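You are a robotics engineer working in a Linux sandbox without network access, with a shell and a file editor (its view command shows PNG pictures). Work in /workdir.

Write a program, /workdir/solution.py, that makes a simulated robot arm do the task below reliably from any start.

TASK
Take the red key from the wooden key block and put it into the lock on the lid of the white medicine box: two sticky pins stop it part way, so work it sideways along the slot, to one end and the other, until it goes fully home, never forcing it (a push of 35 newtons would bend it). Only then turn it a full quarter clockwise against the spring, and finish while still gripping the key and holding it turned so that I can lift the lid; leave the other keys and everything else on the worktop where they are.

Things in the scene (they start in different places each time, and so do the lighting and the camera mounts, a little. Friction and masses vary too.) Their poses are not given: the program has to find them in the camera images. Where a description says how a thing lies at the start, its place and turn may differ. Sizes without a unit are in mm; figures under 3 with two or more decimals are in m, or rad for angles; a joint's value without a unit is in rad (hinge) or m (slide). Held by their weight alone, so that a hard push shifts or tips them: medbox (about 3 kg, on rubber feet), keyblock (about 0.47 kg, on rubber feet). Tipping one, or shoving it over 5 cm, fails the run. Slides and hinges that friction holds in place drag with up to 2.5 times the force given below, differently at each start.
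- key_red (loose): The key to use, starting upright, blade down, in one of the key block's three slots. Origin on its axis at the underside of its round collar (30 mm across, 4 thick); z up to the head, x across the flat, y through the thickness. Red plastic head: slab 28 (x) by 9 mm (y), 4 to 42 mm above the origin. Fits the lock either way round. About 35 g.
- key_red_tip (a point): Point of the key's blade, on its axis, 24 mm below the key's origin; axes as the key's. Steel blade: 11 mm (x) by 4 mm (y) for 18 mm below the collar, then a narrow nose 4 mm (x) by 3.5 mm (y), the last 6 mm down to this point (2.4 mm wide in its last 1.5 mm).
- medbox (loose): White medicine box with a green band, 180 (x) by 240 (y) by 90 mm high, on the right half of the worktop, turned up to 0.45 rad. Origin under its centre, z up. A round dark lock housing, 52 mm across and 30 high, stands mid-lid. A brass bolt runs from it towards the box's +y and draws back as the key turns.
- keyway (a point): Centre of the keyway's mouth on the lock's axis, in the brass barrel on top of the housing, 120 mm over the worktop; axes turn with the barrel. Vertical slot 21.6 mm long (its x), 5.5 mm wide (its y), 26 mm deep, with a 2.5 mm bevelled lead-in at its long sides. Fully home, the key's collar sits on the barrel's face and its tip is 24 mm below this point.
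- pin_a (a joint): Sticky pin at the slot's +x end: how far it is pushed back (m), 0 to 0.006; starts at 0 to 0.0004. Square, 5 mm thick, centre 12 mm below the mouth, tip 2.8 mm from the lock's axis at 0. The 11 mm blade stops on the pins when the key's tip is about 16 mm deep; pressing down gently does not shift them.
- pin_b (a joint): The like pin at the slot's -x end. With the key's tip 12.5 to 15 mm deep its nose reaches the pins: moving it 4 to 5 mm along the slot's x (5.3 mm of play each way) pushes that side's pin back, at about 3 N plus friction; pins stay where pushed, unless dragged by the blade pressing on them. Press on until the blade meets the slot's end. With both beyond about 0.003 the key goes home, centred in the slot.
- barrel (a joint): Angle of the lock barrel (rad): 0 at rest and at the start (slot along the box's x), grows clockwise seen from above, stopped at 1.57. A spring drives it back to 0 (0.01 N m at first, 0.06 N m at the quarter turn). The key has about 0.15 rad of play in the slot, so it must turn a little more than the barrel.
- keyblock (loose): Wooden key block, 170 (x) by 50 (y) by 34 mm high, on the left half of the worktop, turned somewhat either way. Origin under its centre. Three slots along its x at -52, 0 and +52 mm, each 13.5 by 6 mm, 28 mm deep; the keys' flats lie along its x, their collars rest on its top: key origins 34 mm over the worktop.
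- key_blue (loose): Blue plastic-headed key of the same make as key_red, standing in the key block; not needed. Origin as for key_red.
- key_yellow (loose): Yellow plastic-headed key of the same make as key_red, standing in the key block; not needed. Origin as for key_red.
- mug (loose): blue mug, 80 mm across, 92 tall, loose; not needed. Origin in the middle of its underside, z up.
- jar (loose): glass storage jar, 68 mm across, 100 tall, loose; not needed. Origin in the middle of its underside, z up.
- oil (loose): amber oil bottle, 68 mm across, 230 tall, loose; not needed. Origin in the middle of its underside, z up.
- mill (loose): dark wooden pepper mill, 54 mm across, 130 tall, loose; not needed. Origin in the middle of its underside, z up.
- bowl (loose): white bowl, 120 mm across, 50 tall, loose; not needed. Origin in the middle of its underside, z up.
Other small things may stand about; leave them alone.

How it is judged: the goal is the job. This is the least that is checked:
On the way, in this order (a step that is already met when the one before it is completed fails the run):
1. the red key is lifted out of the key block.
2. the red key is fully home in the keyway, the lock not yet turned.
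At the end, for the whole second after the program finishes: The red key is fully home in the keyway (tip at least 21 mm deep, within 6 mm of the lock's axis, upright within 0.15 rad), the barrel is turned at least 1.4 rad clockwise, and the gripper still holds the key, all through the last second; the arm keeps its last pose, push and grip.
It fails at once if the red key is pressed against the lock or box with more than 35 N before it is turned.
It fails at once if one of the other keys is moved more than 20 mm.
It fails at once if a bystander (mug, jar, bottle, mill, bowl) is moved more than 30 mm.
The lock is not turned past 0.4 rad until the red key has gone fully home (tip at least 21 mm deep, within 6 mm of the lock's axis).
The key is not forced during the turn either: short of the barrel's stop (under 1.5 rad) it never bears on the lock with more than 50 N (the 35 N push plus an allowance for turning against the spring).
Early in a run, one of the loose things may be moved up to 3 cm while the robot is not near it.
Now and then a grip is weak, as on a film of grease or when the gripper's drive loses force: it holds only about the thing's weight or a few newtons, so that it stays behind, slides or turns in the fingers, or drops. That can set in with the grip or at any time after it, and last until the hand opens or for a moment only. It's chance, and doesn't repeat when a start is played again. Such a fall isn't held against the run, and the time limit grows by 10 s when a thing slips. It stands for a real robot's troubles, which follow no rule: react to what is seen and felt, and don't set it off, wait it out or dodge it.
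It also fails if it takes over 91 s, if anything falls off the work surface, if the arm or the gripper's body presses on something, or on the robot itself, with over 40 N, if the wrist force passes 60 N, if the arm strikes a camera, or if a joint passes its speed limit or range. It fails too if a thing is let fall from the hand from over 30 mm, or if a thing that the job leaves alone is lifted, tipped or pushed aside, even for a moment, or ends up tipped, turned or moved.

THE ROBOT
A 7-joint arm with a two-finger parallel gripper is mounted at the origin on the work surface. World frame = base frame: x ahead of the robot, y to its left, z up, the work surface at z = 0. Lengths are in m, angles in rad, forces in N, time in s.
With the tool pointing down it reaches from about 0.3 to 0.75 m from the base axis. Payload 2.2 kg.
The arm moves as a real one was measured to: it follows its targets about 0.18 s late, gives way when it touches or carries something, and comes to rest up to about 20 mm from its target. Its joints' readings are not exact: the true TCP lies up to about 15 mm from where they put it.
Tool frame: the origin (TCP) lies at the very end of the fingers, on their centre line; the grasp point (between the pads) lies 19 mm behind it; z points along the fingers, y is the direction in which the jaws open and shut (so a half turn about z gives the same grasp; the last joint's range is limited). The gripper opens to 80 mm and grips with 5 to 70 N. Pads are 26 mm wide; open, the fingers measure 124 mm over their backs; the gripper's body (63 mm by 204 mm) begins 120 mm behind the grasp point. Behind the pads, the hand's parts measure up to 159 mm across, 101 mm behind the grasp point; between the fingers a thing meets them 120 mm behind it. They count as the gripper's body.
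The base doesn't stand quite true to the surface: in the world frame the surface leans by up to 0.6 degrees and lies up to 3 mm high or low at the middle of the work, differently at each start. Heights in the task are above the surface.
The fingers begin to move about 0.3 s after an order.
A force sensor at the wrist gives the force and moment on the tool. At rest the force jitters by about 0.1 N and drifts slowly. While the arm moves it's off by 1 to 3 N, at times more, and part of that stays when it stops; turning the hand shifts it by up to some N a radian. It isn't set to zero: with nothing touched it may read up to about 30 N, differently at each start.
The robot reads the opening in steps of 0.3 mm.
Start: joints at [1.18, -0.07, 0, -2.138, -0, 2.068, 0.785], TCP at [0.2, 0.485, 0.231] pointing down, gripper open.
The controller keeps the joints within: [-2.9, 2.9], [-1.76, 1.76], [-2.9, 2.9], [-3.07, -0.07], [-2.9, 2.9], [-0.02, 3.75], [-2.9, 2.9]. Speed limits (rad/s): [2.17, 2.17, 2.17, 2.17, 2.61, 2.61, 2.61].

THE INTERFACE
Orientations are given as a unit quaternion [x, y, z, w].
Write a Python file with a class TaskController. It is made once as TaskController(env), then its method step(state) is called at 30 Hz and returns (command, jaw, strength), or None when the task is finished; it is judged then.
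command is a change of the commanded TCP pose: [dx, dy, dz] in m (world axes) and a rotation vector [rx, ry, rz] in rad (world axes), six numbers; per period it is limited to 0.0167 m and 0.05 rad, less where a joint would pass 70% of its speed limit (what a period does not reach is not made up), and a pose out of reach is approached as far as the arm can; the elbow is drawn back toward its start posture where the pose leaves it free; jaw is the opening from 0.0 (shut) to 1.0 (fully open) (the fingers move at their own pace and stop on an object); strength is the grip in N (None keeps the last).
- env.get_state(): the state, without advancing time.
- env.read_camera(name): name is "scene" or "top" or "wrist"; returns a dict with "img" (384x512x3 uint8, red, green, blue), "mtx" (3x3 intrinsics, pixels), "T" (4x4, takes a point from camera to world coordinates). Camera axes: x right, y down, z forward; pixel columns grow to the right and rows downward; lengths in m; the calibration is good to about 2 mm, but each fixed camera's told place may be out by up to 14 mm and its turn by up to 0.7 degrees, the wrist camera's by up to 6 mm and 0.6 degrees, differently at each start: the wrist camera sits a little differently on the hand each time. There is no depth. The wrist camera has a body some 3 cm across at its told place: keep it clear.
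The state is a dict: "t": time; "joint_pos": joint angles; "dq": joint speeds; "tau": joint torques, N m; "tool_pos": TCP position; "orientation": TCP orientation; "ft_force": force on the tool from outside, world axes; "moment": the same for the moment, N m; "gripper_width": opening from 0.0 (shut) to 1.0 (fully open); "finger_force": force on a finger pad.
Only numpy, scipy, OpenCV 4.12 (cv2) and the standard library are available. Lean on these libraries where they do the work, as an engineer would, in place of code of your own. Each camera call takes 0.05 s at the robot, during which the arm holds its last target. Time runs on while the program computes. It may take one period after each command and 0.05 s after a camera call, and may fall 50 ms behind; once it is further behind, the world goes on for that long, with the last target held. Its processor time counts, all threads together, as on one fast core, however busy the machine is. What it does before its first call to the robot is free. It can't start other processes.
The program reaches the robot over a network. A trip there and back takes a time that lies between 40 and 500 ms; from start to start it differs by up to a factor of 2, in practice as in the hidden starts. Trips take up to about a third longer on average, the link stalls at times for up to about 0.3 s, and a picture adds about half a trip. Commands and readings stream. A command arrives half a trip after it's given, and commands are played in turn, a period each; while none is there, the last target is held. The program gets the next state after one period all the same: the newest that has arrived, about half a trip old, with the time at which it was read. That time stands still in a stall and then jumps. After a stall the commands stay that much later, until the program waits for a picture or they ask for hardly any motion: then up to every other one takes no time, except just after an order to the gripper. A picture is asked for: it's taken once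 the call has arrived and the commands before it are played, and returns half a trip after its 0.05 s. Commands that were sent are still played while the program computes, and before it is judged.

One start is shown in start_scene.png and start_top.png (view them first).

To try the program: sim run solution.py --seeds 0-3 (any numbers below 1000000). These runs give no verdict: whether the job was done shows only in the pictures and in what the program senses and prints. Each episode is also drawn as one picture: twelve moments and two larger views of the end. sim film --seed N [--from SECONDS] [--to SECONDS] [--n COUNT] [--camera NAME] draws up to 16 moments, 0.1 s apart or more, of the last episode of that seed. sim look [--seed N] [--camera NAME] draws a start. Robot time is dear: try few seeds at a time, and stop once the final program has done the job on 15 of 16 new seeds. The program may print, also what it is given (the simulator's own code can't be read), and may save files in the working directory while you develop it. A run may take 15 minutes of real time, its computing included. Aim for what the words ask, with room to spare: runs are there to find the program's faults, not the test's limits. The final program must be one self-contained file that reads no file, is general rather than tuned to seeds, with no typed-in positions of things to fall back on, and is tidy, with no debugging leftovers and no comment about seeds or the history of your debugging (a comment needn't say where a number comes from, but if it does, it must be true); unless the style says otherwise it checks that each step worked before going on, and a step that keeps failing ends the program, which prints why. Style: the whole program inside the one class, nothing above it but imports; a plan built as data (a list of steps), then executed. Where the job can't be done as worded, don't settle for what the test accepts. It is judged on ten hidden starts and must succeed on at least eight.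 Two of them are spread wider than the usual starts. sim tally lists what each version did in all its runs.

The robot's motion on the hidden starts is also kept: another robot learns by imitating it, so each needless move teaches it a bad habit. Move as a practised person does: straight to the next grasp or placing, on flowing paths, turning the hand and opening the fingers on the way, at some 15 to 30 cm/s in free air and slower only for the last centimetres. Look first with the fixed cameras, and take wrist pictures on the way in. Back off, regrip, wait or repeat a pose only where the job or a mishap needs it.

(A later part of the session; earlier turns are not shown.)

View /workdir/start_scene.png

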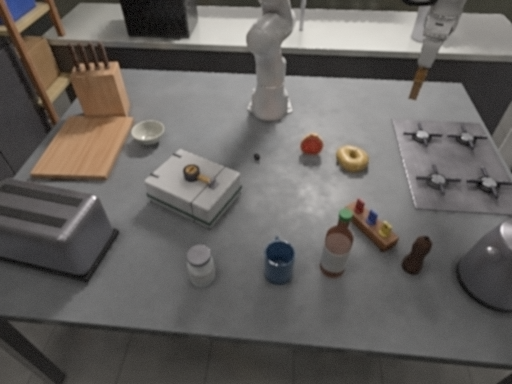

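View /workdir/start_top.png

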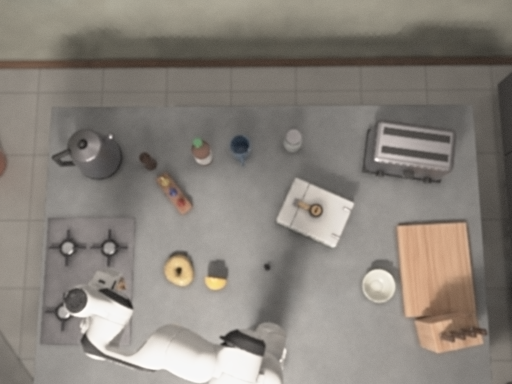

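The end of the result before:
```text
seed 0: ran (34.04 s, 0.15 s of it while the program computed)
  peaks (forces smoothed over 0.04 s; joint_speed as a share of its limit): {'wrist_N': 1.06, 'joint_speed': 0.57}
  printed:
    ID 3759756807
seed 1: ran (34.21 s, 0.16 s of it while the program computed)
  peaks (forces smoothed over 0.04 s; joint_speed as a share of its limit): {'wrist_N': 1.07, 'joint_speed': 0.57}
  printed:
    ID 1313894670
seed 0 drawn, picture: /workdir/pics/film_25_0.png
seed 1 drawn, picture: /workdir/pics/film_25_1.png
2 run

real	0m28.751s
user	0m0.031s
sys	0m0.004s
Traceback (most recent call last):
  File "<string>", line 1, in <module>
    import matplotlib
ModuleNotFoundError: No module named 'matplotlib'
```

```bash
cd /workdir; cat > dev/plot.py <<'E'
import numpy as np,cv2
COL=[(0,0,220),(0,150,0),(220,0,0),(0,0,0),(200,0,200),(0,160,220),(120,120,120)]
def plot(t,panels,fn,W=1600,H=220,marks=()):
    out=[]
    for name,Y in panels:
        Y=np.asarray(Y,float).reshape(len(t),-1); im=np.full((H,W,3),255,np.uint8)
        lo,hi=np.nanmin(Y),np.nanmax(Y); hi+=1e-9
        X=lambda x:(60+(x-t[0])/(t[-1]-t[0])*(W-70))
        Z=lambda y:H-15-(y-lo)/(hi-lo)*(H-30)
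        for v in np.linspace(lo,hi,5):
            cv2.line(im,(60,int(Z(v))),(W,int(Z(v))),(225,225,225)); cv2.putText(im,'%.4g'%v,(0,int(Z(v))),0,.4,(0,0,0))
        for v in range(int(t[0])+1,int(t[-1])+1):
            cv2.line(im,(int(X(v)),0),(int(X(v)),H),(225,225,225)); cv2.putText(im,str(v),(int(X(v)),H-2),0,.4,(0,0,0))
        for tm,lab in marks:
            if t[0]<=tm<=t[-1]:
                cv2.line(im,(int(X(tm)),0),(int(X(tm)),H),(150,200,255))
                if not out: cv2.putText(im,lab,(int(X(tm)),30),0,.4,(0,0,0))
        for k in range(Y.shape[1]): cv2.polylines(im,[np.c_[X(t),Z(Y[:,k])].astype(np.int32)],False,COL[k],1,cv2.LINE_AA)
        cv2.putText(im,name,(70,14),0,.5,(0,0,0)); out.append(im)
    cv2.imwrite(fn,np.vstack(out))
E
cat > /tmp/a.py <<'E'
import sys;sys.path.insert(0,'dev')
from plot import *
import pickle
from scipy.spatial.transform import Rotation as R
ims=[]
for n,i in enumerate([3759756807,1313894670]):
    log,pics=pickle.load(open(f'data/p1_{i}.pkl','rb'))
    g=lambda k:np.array([l[k] for l in log])
    t=g('t'); e=(g('tool_pos')-g('cp'))*1e3
    m=(t>5)&(t<20)
    re=(R.from_quat(g('orientation'))*R.from_quat(g('cq')).inv()).as_rotvec()
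    p=g('tool_pos');c=g('cp');c0=c[m][30]
    plot(t,[('err',e.clip(-20,20)),('rot',re.clip(-.04,.04))]+[('xyz'[a],((np.c_[p[:,a],c[:,a]]-c0[a])*1e3).clip(-20,20)) for a in range(3)]+[('F',g('ft_force')-g('ft_force')[0]),('M',g('moment')-g('moment')[0])],f'/tmp/pl{n}.png',H=190)
    ims+=[q['img'][...,::-1] for q in pics]+[pics[0]['img']*0]
    for q in pics:
        s=q['state'];Rt=R.from_quat(s['orientation']);print((Rt.inv().apply(q['T'][:3,3]-s['tool_pos'])*1e3).round(1),(Rt.inv()*R.from_matrix(q['T'][:3,:3])).as_rotvec().round(4),s['gripper_width'])
cv2.imwrite('/tmp/w.png',np.vstack([np.hstack(ims[i:i+4]) for i in range(0,16,4)]))
E
python3 /tmp/a.py
```

View /tmp/w.png

View /tmp/pl0.png

View /tmp/pl1.png

```text
[  65.3   23.9 -185.1] [-0.1806 -0.1782  1.554 ] 0.5020372670807454
[  66.4   26.2 -184.8] [-0.1801 -0.179   1.5632] 0.5020372670807454
[  66.4   26.2 -184.9] [-0.1802 -0.1784  1.5633] 0.5020372670807454
[  66.4   26.2 -184.8] [-0.1797 -0.1796  1.5632] 0.1120248447204969
[  66.4   26.2 -184.9] [-0.1801 -0.1789  1.5633] 0.1120248447204969
[  66.4   26.2 -184.9] [-0.1802 -0.1787  1.5633] 0.004149068322981366
[  66.4   26.2 -184.9] [-0.18   -0.1789  1.5633] 0.004149068322981366
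[  63.8   25.1 -185.4] [-0.1814 -0.1782  1.5485] 0.5020372670807454
[  66.4   26.2 -184.9] [-0.1802 -0.1779  1.5632] 0.5020372670807454
[  66.4   26.2 -184.9] [-0.1801 -0.1778  1.5634] 0.5020372670807454
[  66.3   26.2 -184.9] [-0.1811 -0.1785  1.5635] 0.1120248447204969
[  66.4   26.2 -184.9] [-0.1808 -0.1787  1.5634] 0.1120248447204969
[  66.4   26.2 -184.9] [-0.1805 -0.1787  1.5633] 0.004149068322981366
[  66.3   26.2 -185. ] [-0.1796 -0.1775  1.563 ] 0.004149068322981366
```

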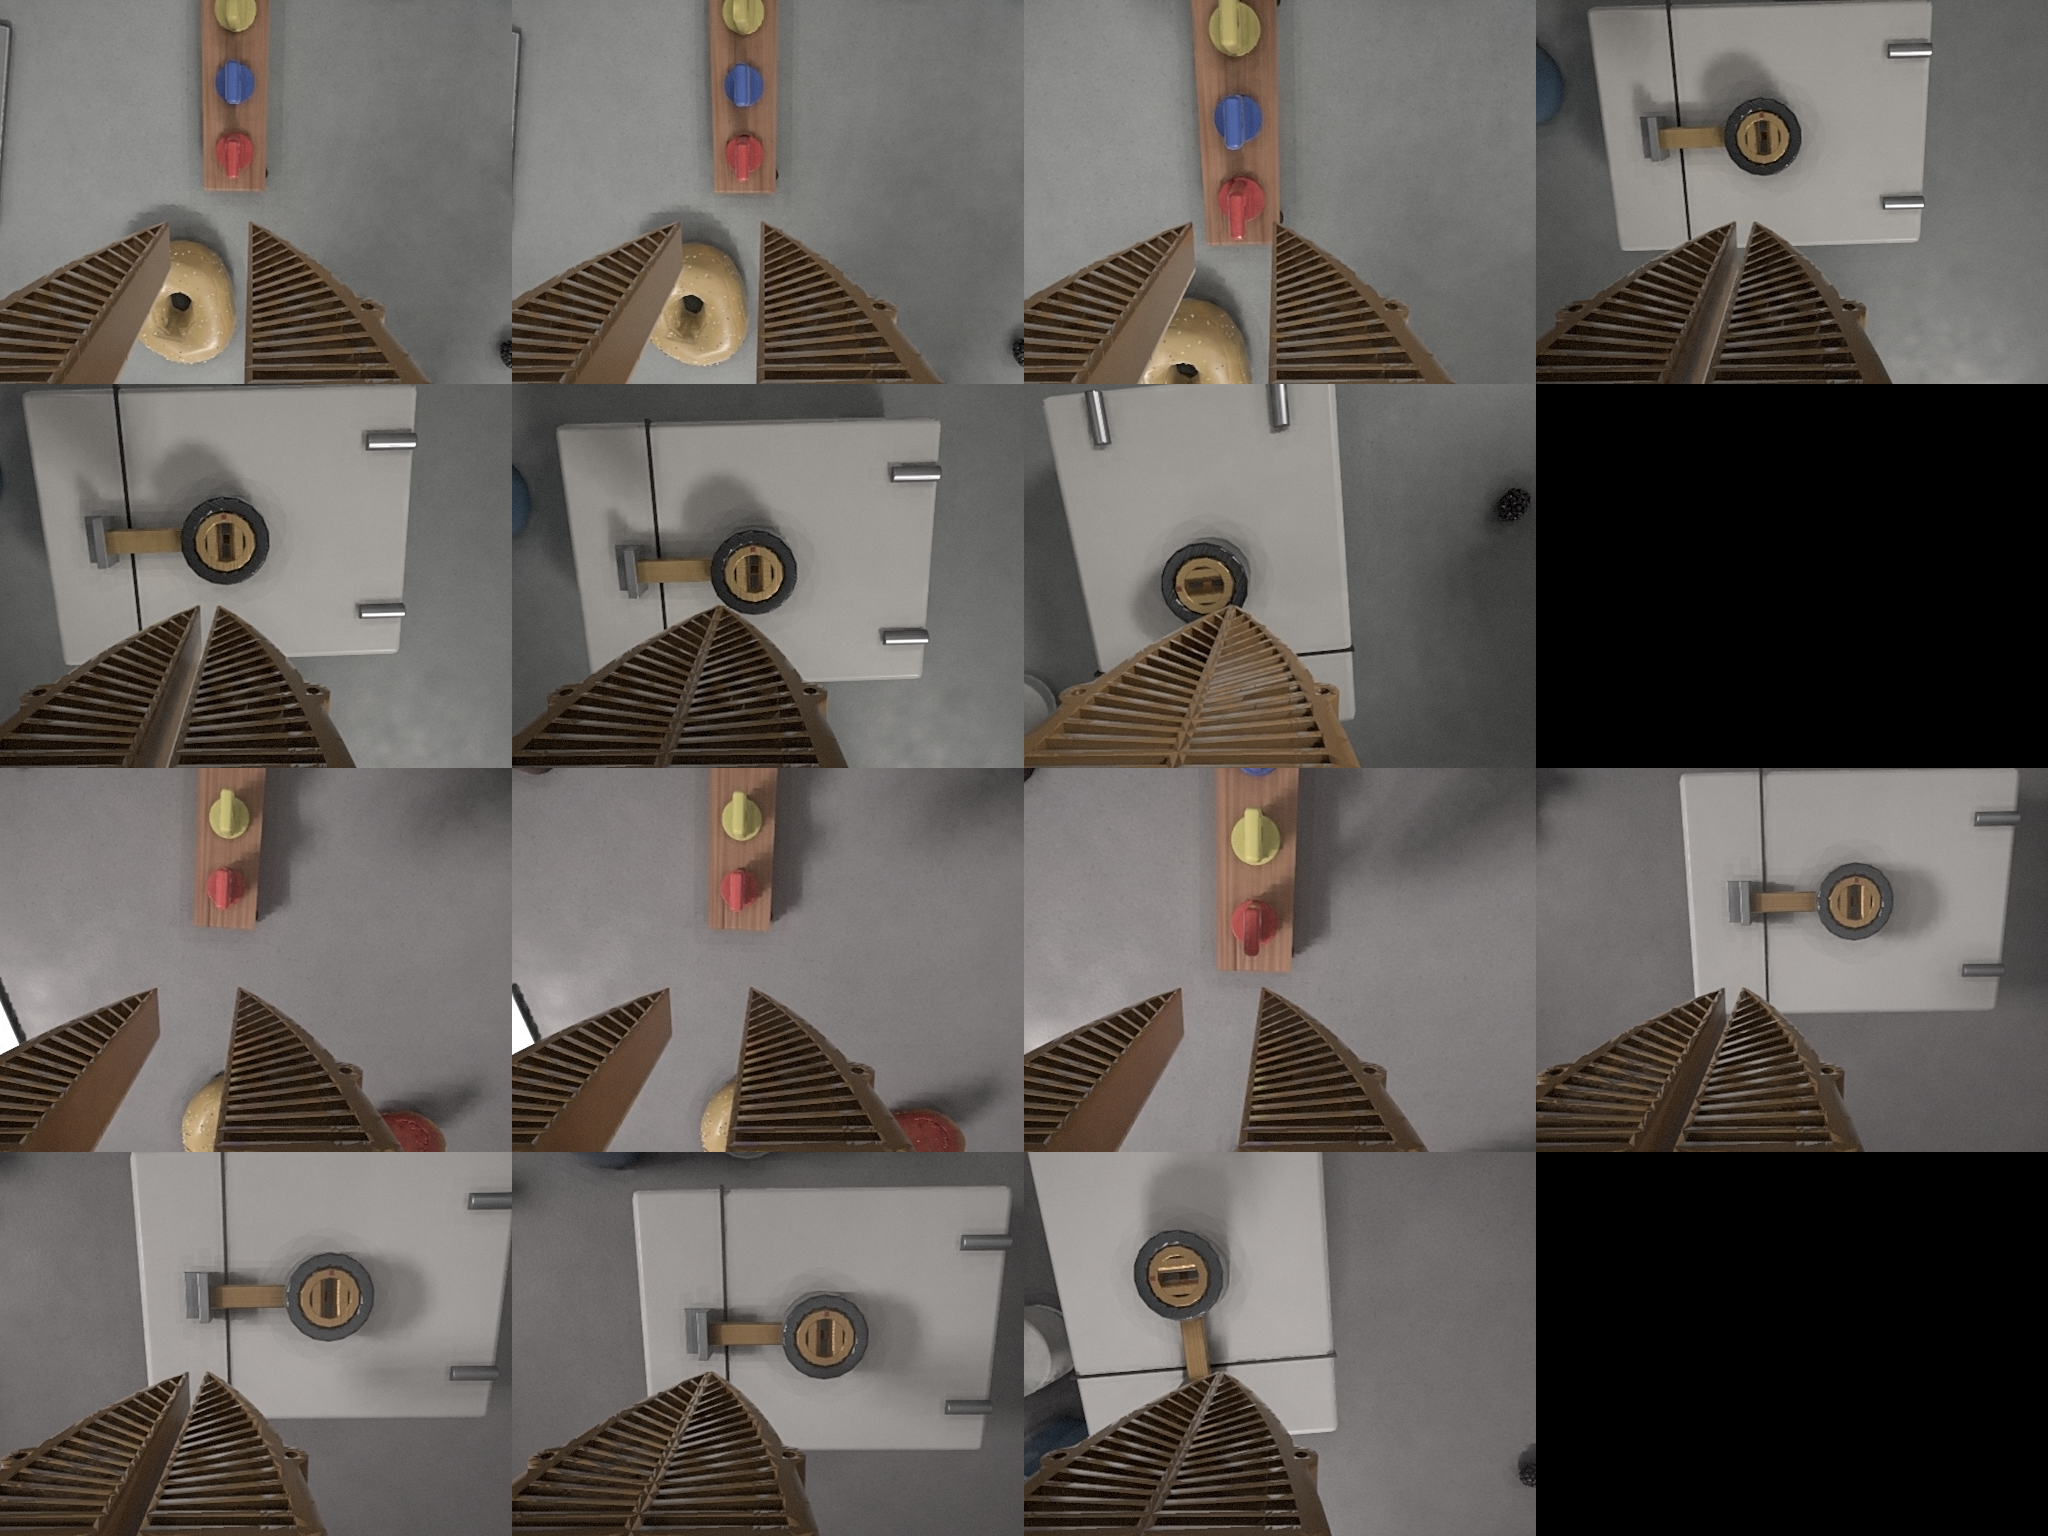

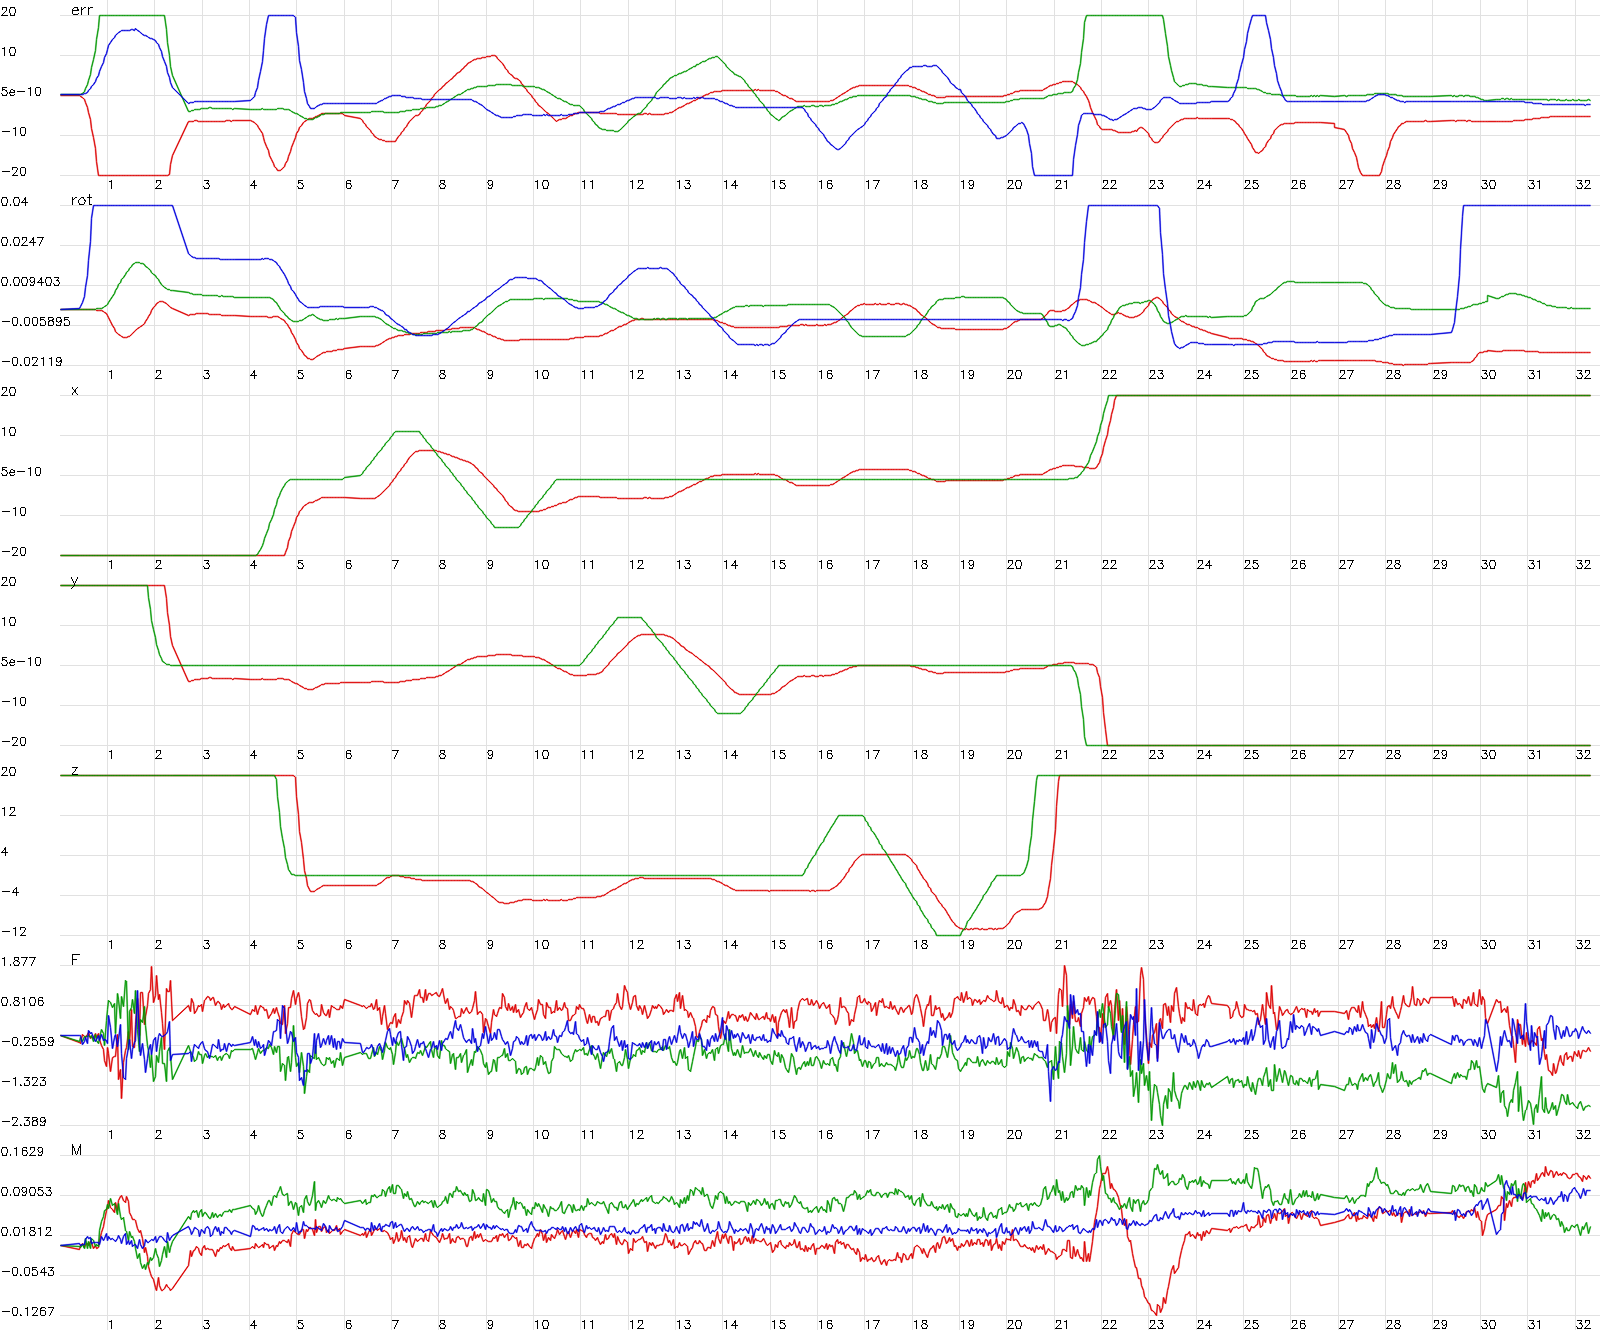

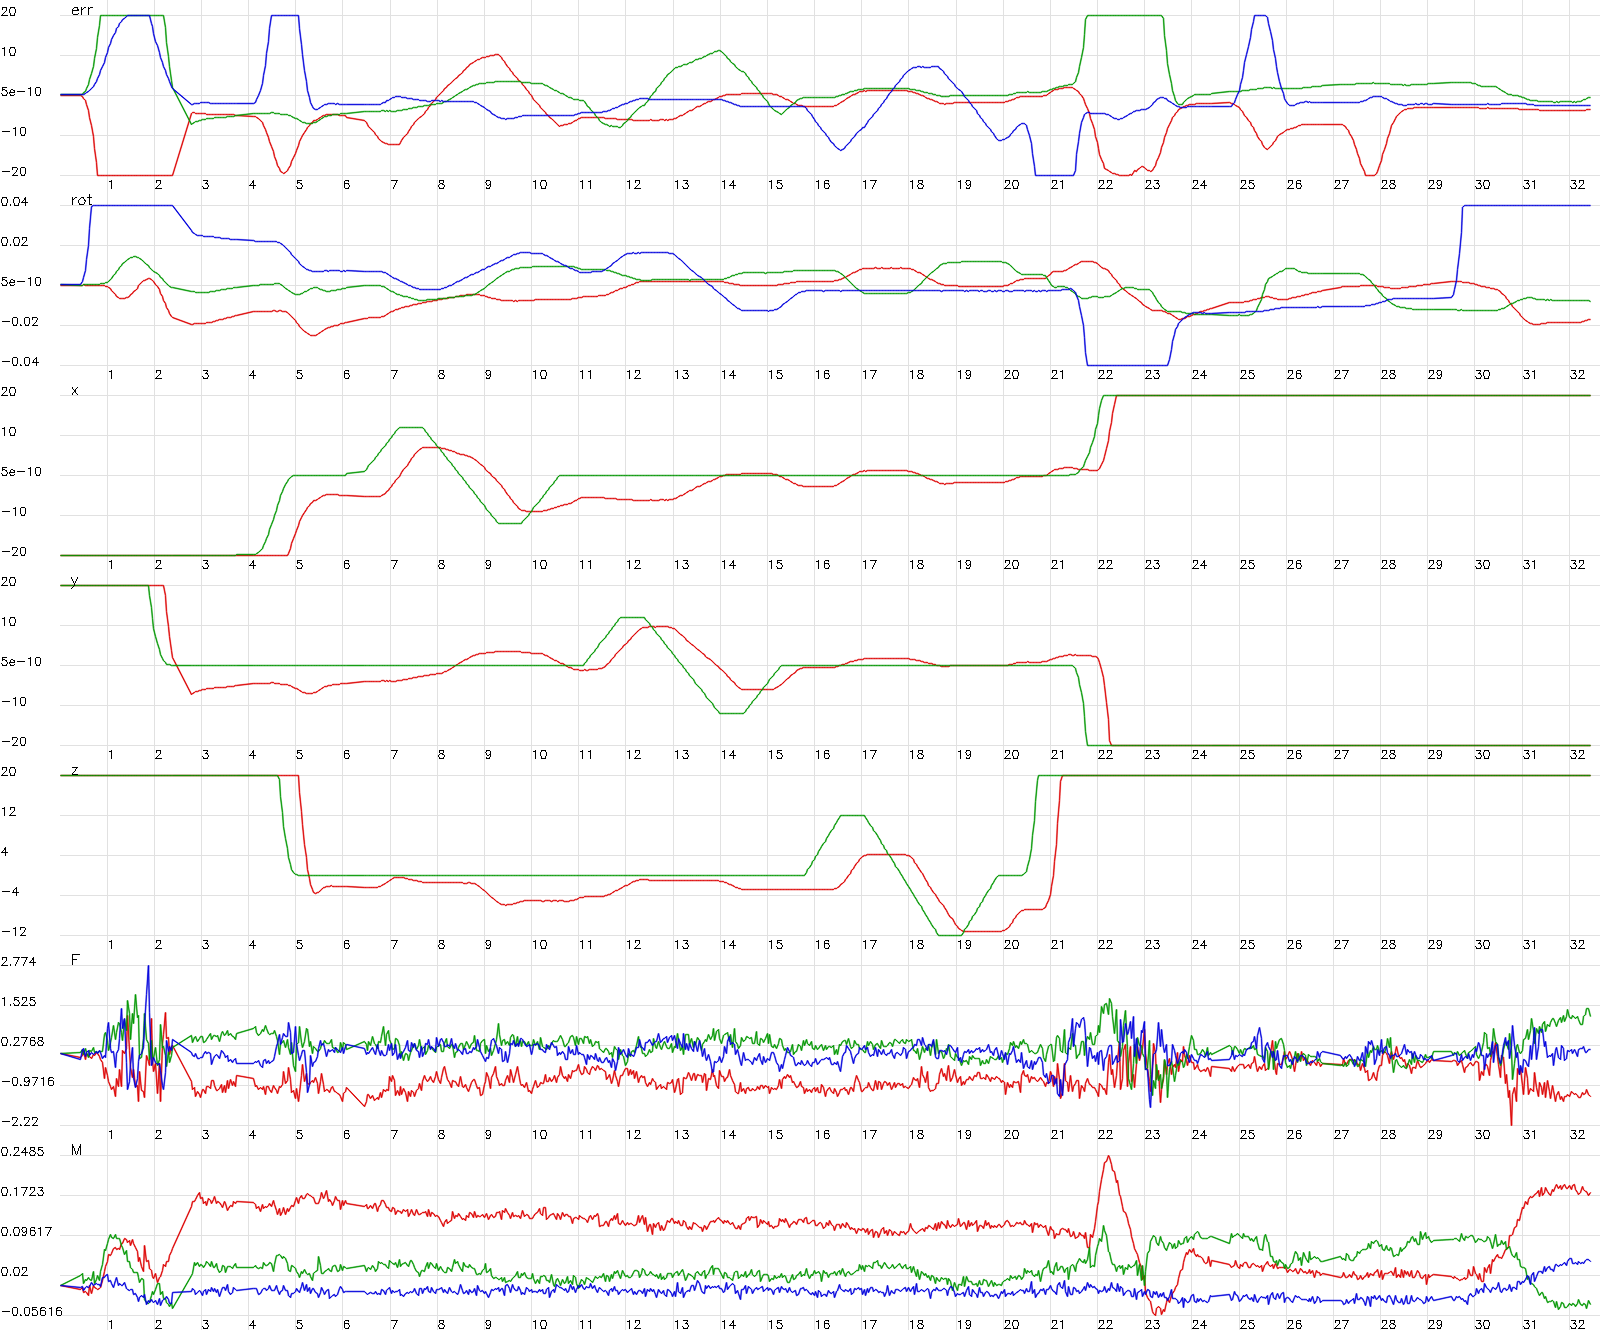

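```bash
cd /workdir; cat > dev/kin.py <<'E'
import numpy as np
from scipy.spatial.transform import Rotation as R
DH=[(0,.333,0),(0,0,-np.pi/2),(0,.316,np.pi/2),(.0825,0,np.pi/2),(-.0825,.384,-np.pi/2),(0,0,np.pi/2),(.088,0,np.pi/2)]
def frames(q):
    T=np.eye(4);o=[]
    for (a,d,al),t in zip(DH,q):
        c,s,ca,sa=np.cos(t),np.sin(t),np.cos(al),np.sin(al)
        T=T@np.array([[c,-s,0,a],[s*ca,c*ca,-sa,-sa*d],[s*sa,c*sa,ca,ca*d],[0,0,0,1]]);o.append(T)
    return o
TOOL=np.eye(4)
def fk(q):
    f=frames(q);T=f[-1]@TOOL
    J=np.array([np.r_[np.cross(F[:3,2],T[:3,3]-F[:3,3]),F[:3,2]] for F in f]).T
    return T,J
E
cat > /tmp/a.py <<'E'
import sys;sys.path.insert(0,'dev')
from plot import *
import pickle,kin
from kin import *
np.set_printoptions(precision=4,suppress=True,linewidth=150)
log,pics=pickle.load(open(f'data/p1_3759756807.pkl','rb'))
for l in log[::150]:
    T=np.eye(4);T[:3,:3]=R.from_quat(l['orientation']).as_matrix();T[:3,3]=l['tool_pos']
    X=np.linalg.inv(frames(l['joint_pos'])[-1])@T;print(X[:3,3],R.from_matrix(X[:3,:3]).as_rotvec(),l['joint_pos'])
kin.TOOL[:]=X
q0=np.array([1.18,-0.07,0,-2.138,0,2.068,.785]);print(fk(q0)[0],fk(log[0]['joint_pos'])[0])
g=lambda k:np.array([l[k] for l in log]);t=g('t');Q=g('joint_pos')
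q=log[0]['joint_pos'].copy();qc=[]
for l in log:
    for it in range(3):
        T,J=fk(q);e=np.r_[l['cp']-T[:3,3],(R.from_quat(l['cq'])*R.from_matrix(T[:3,:3]).inv()).as_rotvec()]
        Ji=np.linalg.pinv(J);q=q+Ji@e+(np.eye(7)-Ji@J)@(q0-q)*.03
    qc.append(q)
qc=np.array(qc);m=(t>4.8)&(t<21)
plot(t[m],[('q%d'%(j+1),np.c_[Q[m,j],qc[m,j]]) for j in range(7)],'/tmp/pl0.png',H=190)
plot(t[m],[('tau%d'%(j+1),g('tau')[m,j]) for j in range(7)],'/tmp/pl1.png',H=150)
print(np.diff(t)[:200])
E
python3 /tmp/a.py
```

View /tmp/pl0.png

View /tmp/pl1.png

```text
[-0.     -0.      0.3123] [ 0.    -0.    -0.785] [ 1.18   -0.0642  0.     -2.138  -0.      2.0679  0.785 ]
[-0.     -0.      0.3123] [ 0.    -0.    -0.785] [ 0.6707  0.1167 -0.0955 -2.2507 -0.0047  2.3614  1.1632]
[-0.     -0.      0.3123] [ 0.    -0.    -0.785] [ 0.6046  0.1256 -0.029  -2.2441 -0.0048  2.3614  1.1632]
[-0.     -0.      0.3123] [ 0.    -0.    -0.785] [ 0.5751  0.1265 -0.0041 -2.2389 -0.0048  2.3614  1.1632]
[-0.     -0.      0.3123] [ 0.    -0.    -0.785] [ 0.5751  0.0392 -0.0039 -2.1746 -0.0048  2.2216  1.1632]
[-0.     -0.      0.3123] [ 0.    -0.    -0.785] [-0.0566  0.0023 -0.1171 -2.2352 -0.0264  2.2302  1.09  ]
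[[ 0.3809  0.9246 -0.      0.2   ]
 [ 0.9246 -0.3809  0.      0.4855]
 [-0.     -0.     -1.      0.2311]
 [ 0.      0.      0.      1.    ]] [[ 0.3809  0.9246 -0.0022  0.1998]
 [ 0.9246 -0.3809 -0.0054  0.4849]
 [-0.0059  0.     -1.      0.228 ]
 [ 0.      0.      0.      1.    ]]
[0.4083 0.0334 0.0333 0.0333 0.0334 0.0333 0.0333 0.0334 0.0333 0.0333 0.0334 0.0333 0.0333 0.0334 0.0333 0.0333 0.0334 0.0333 0.0333 0.025  0.0417
 0.0333 0.0334 0.0333 0.0333 0.0334 0.0333 0.0333 0.0334 0.0333 0.0333 0.0334 0.0333 0.0333 0.0334 0.0333 0.025  0.0417 0.0333 0.0333 0.0334 0.0333
 0.0333 0.0334 0.0333 0.0333 0.0334 0.0333 0.0333 0.0334 0.0333 0.0333 0.0334 0.0333 0.0333 0.0334 0.0333 0.0333 0.0334 0.0333 0.3417 0.0333 0.0333
 0.0334 0.0333 0.0333 0.0334 0.0333 0.0333 0.0334 0.0333 0.0333 0.0334 0.0333 0.0333 0.0334 0.0333 0.0333 0.0334 0.0333 0.0333 0.025  0.0417 0.0333
 0.025  0.0417 0.0333 0.0334 0.0333 0.0333 0.35   0.0334 0.0333 0.0333 0.0334 0.0333 0.0333 0.0334 0.0333 0.025  0.0417 0.0333 0.0333 0.0334 0.0333
 0.0333 0.0334 0.0333 0.0333 0.0334 0.0333 0.0333 0.0334 0.0333 0.0333 0.0334 0.0333 0.0333 0.0334 0.0333 0.0333 0.0334 0.025  0.0416 0.0334 0.0333
 0.0333 0.0334 0.0333 0.0333 0.0334 0.0333 0.025  0.0417 0.0333 0.0333 0.0334 0.0333 0.0333 0.0334 0.0333 0.0333 0.0334 0.025  0.0416 0.0334 0.0333
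 0.0333 0.0334 0.0333 0.35   0.0333 0.0334 0.0333 0.0333 0.0334 0.0333 0.0333 0.0334 0.0333 0.0333 0.0334 0.0333 0.0333 0.025  0.0417 0.0333 0.0334
 0.0333 0.0333 0.0334 0.0333 0.0333 0.025  0.0417 0.0333 0.0334 0.0333 0.0333 0.0334 0.0333 0.0333 0.0334 0.025  0.0416 0.0334 0.0333 0.0333 0.0334
 0.0333 0.0333 0.0334 0.0333 0.0333 0.0334 0.0333 0.0333 0.025  0.0417 0.0333]
```

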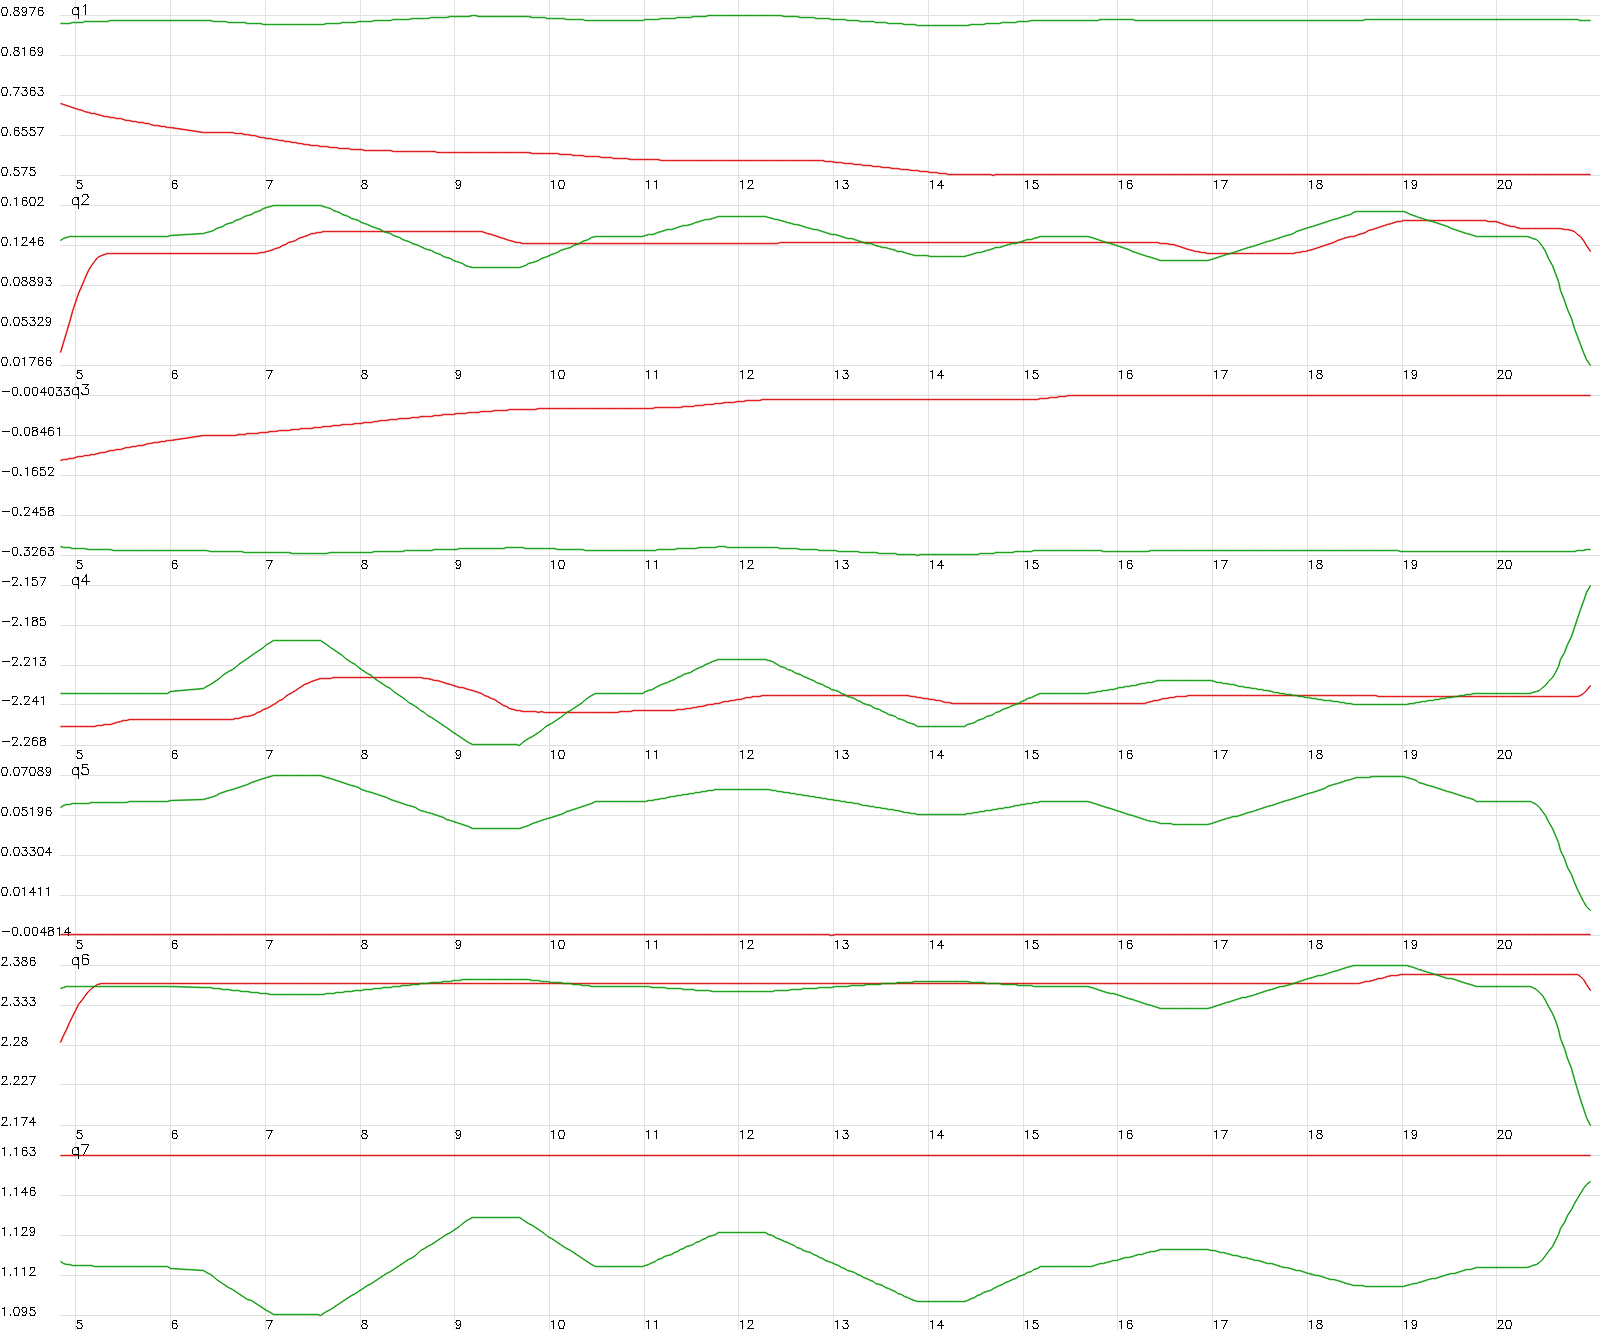

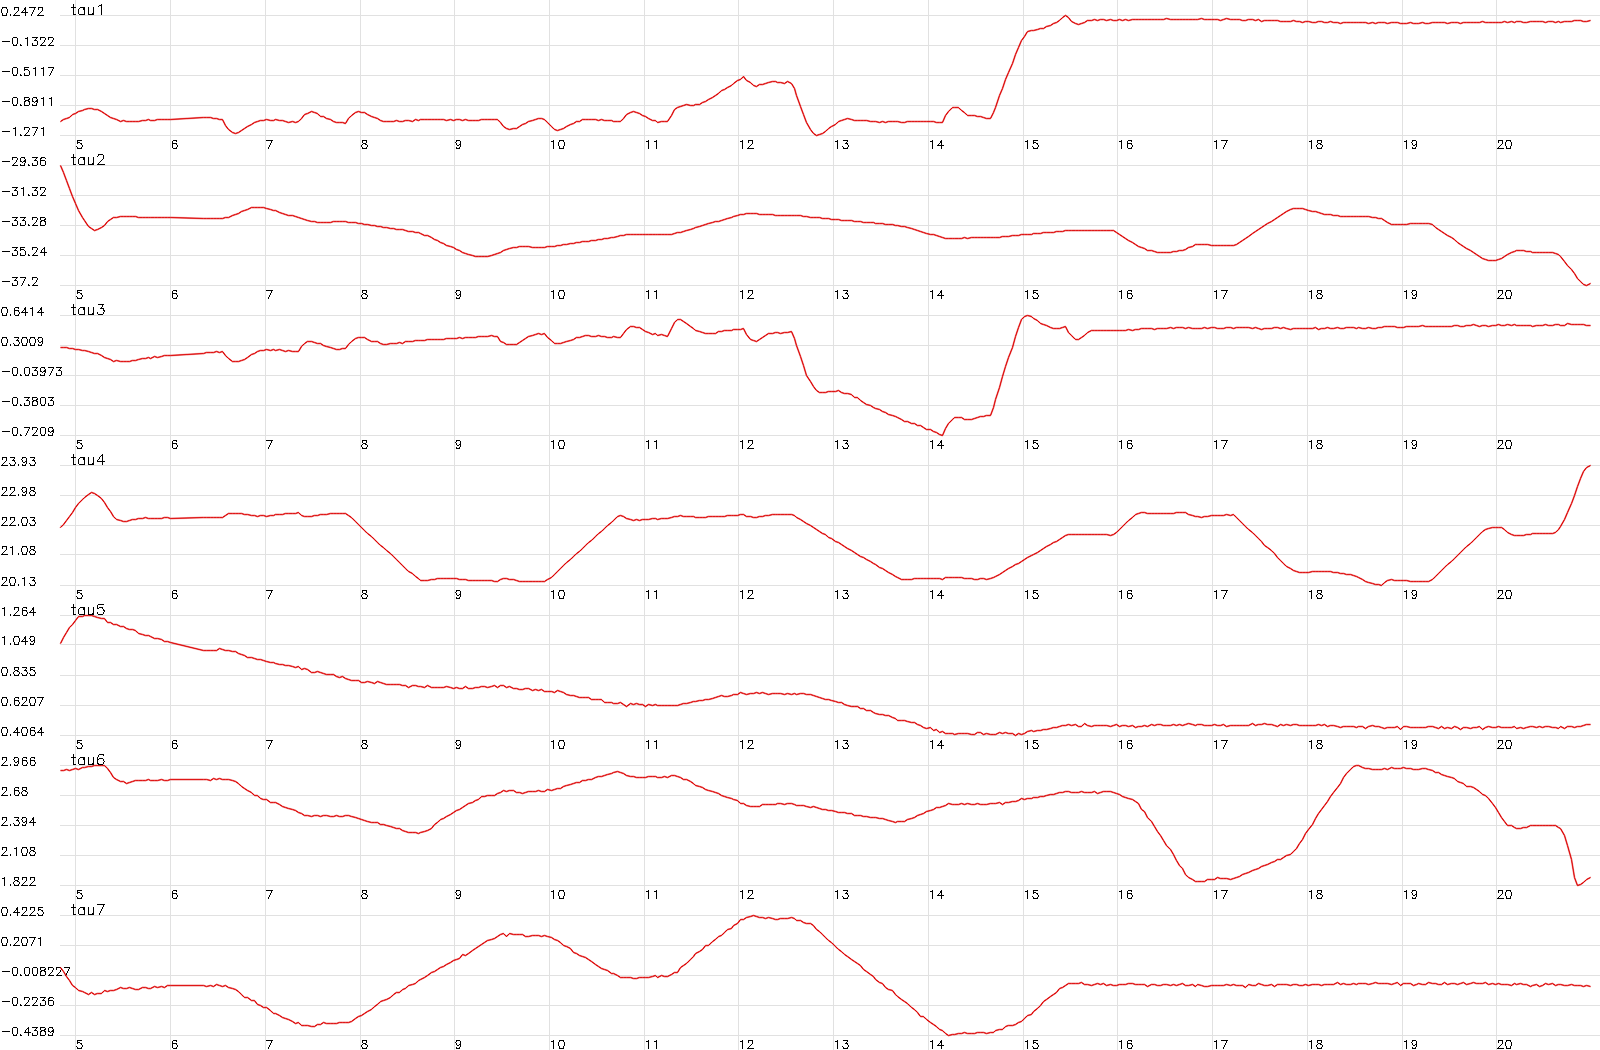

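```bash
cd /workdir; sed -i 's/^TOOL=np.eye(4)/TOOL=np.eye(4);TOOL[:3,:3]=R.from_euler("z",-.785).as_matrix();TOOL[2,3]=.3123/' dev/kin.py
cat > /tmp/a.py <<'E'
import sys;sys.path.insert(0,'dev')
from plot import *
import pickle,kin
from kin import *
from scipy.optimize import least_squares
np.set_printoptions(precision=4,suppress=True,linewidth=150)
for sid in (3759756807,1313894670):
  log,pics=pickle.load(open(f'data/p1_{sid}.pkl','rb'))
  g=lambda k:np.array([l[k] for l in log]);t=g('t');Q=g('joint_pos');TAU=g('tau');DQ=g('dq')
  def cmdq(gain):
    q=log[0]['joint_pos'].copy();qc=[]
    for l in log:
        for it in range(2):
            T,J=fk(q);e=np.r_[l['cp']-T[:3,3],(R.from_quat(l['cq'])*R.from_matrix(T[:3,:3]).inv()).as_rotvec()]
            Ji=np.linalg.pinv(J);q=q+Ji@e
            if it==0: q=q+(np.eye(7)-Ji@J)[:,2]*(-q[2])*gain
        qc.append(q)
    return np.array(qc)
  for gain in (.02,.025,.0333,.05):
    qc=cmdq(gain); m=(t>2)&(t<30); print(gain,np.std((qc-np.roll(Q,-12,0))[m][:,2]))
  qc=cmdq(.0333)
  m=np.where((t>6.6)&(t<20.5))[0]
  Js=np.array([fk(q)[1] for q in Q[m]])
  def tau(p,lag,zoff):
    Js_=Js.copy(); 
    # reference point shifted up the tool axis
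    r=np.array([0,0,zoff]); Js_[:,:3]+=np.cross(Js[:,3:].transpose(0,2,1),r).transpose(0,2,1)
    qd=np.array([np.interp(m-lag,np.arange(len(t)),qc[:,j]) for j in range(7)]).T
    e=qd-Q[m]; Kx=np.r_[[p[7]]*3,[p[8]]*3]; Dx=np.r_[[p[16]]*3,[p[17]]*3]
    w=Kx*np.einsum('nij,nj->ni',Js_,e)-Dx*np.einsum('nij,nj->ni',Js_,DQ[m])
    return np.einsum('nij,ni->nj',Js_,w)+p[:7]*e-p[9:16]*DQ[m]
  A=np.c_[np.ones(len(m)),Q[m][:,[1,2,3]]]
  def res(x):
    r=TAU[m]-tau(x[:18],x[18],x[19]); return (r-A@np.linalg.lstsq(A,r,rcond=None)[0]).ravel()
  x0=np.r_[40,30,50,25,35,25,10,400,15,4,6,5,5,3,2,1,37,2,8,.2]
  sol=least_squares(res,x0,x_scale=x0); print(sol.x,np.std(sol.fun.reshape(-1,7),0))
  tt=tau(sol.x[:18],*sol.x[18:])
plot(t[m],[('tau%d'%(j+1),np.c_[tt[:,j],TAU[m,j]-np.mean(TAU[m,j]-tt[:,j]),np.sign(DQ[m,j])*(abs(DQ[m,j])>.003)*.3]) for j in range(7)],'/tmp/pl1.png',H=180)
E
python3 /tmp/a.py
```

View /tmp/pl1.png

```text
0.02 0.006061911487687882
0.025 0.006583168109569783
0.0333 0.01850388838423769
0.05 0.0348603806065338
[ 37.4727  30.5733  43.1116  25.1418  36.5501  24.9228  10.5024 397.0417  14.3933   2.0187   5.8095   6.1032   5.4901  -2.0031   2.1681  -1.3127
  35.1534   1.8162   8.2494   0.2046] [0.0312 0.0138 0.0363 0.0138 0.0095 0.0073 0.0057]
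0.02 0.004454570754651918
0.025 0.006274193538967786
0.0333 0.01634925442193879
0.05 0.030299224017447675
[ 38.8611  30.7089  48.622   25.3536  37.7532  24.6498   9.9221 394.8001  14.9505   2.3677   5.6587   6.6926   5.3633  -2.2389   2.107    0.9949
  35.3058   1.6561   8.9956   0.2052] [0.0289 0.0152 0.0336 0.0181 0.0097 0.0071 0.0056]
```

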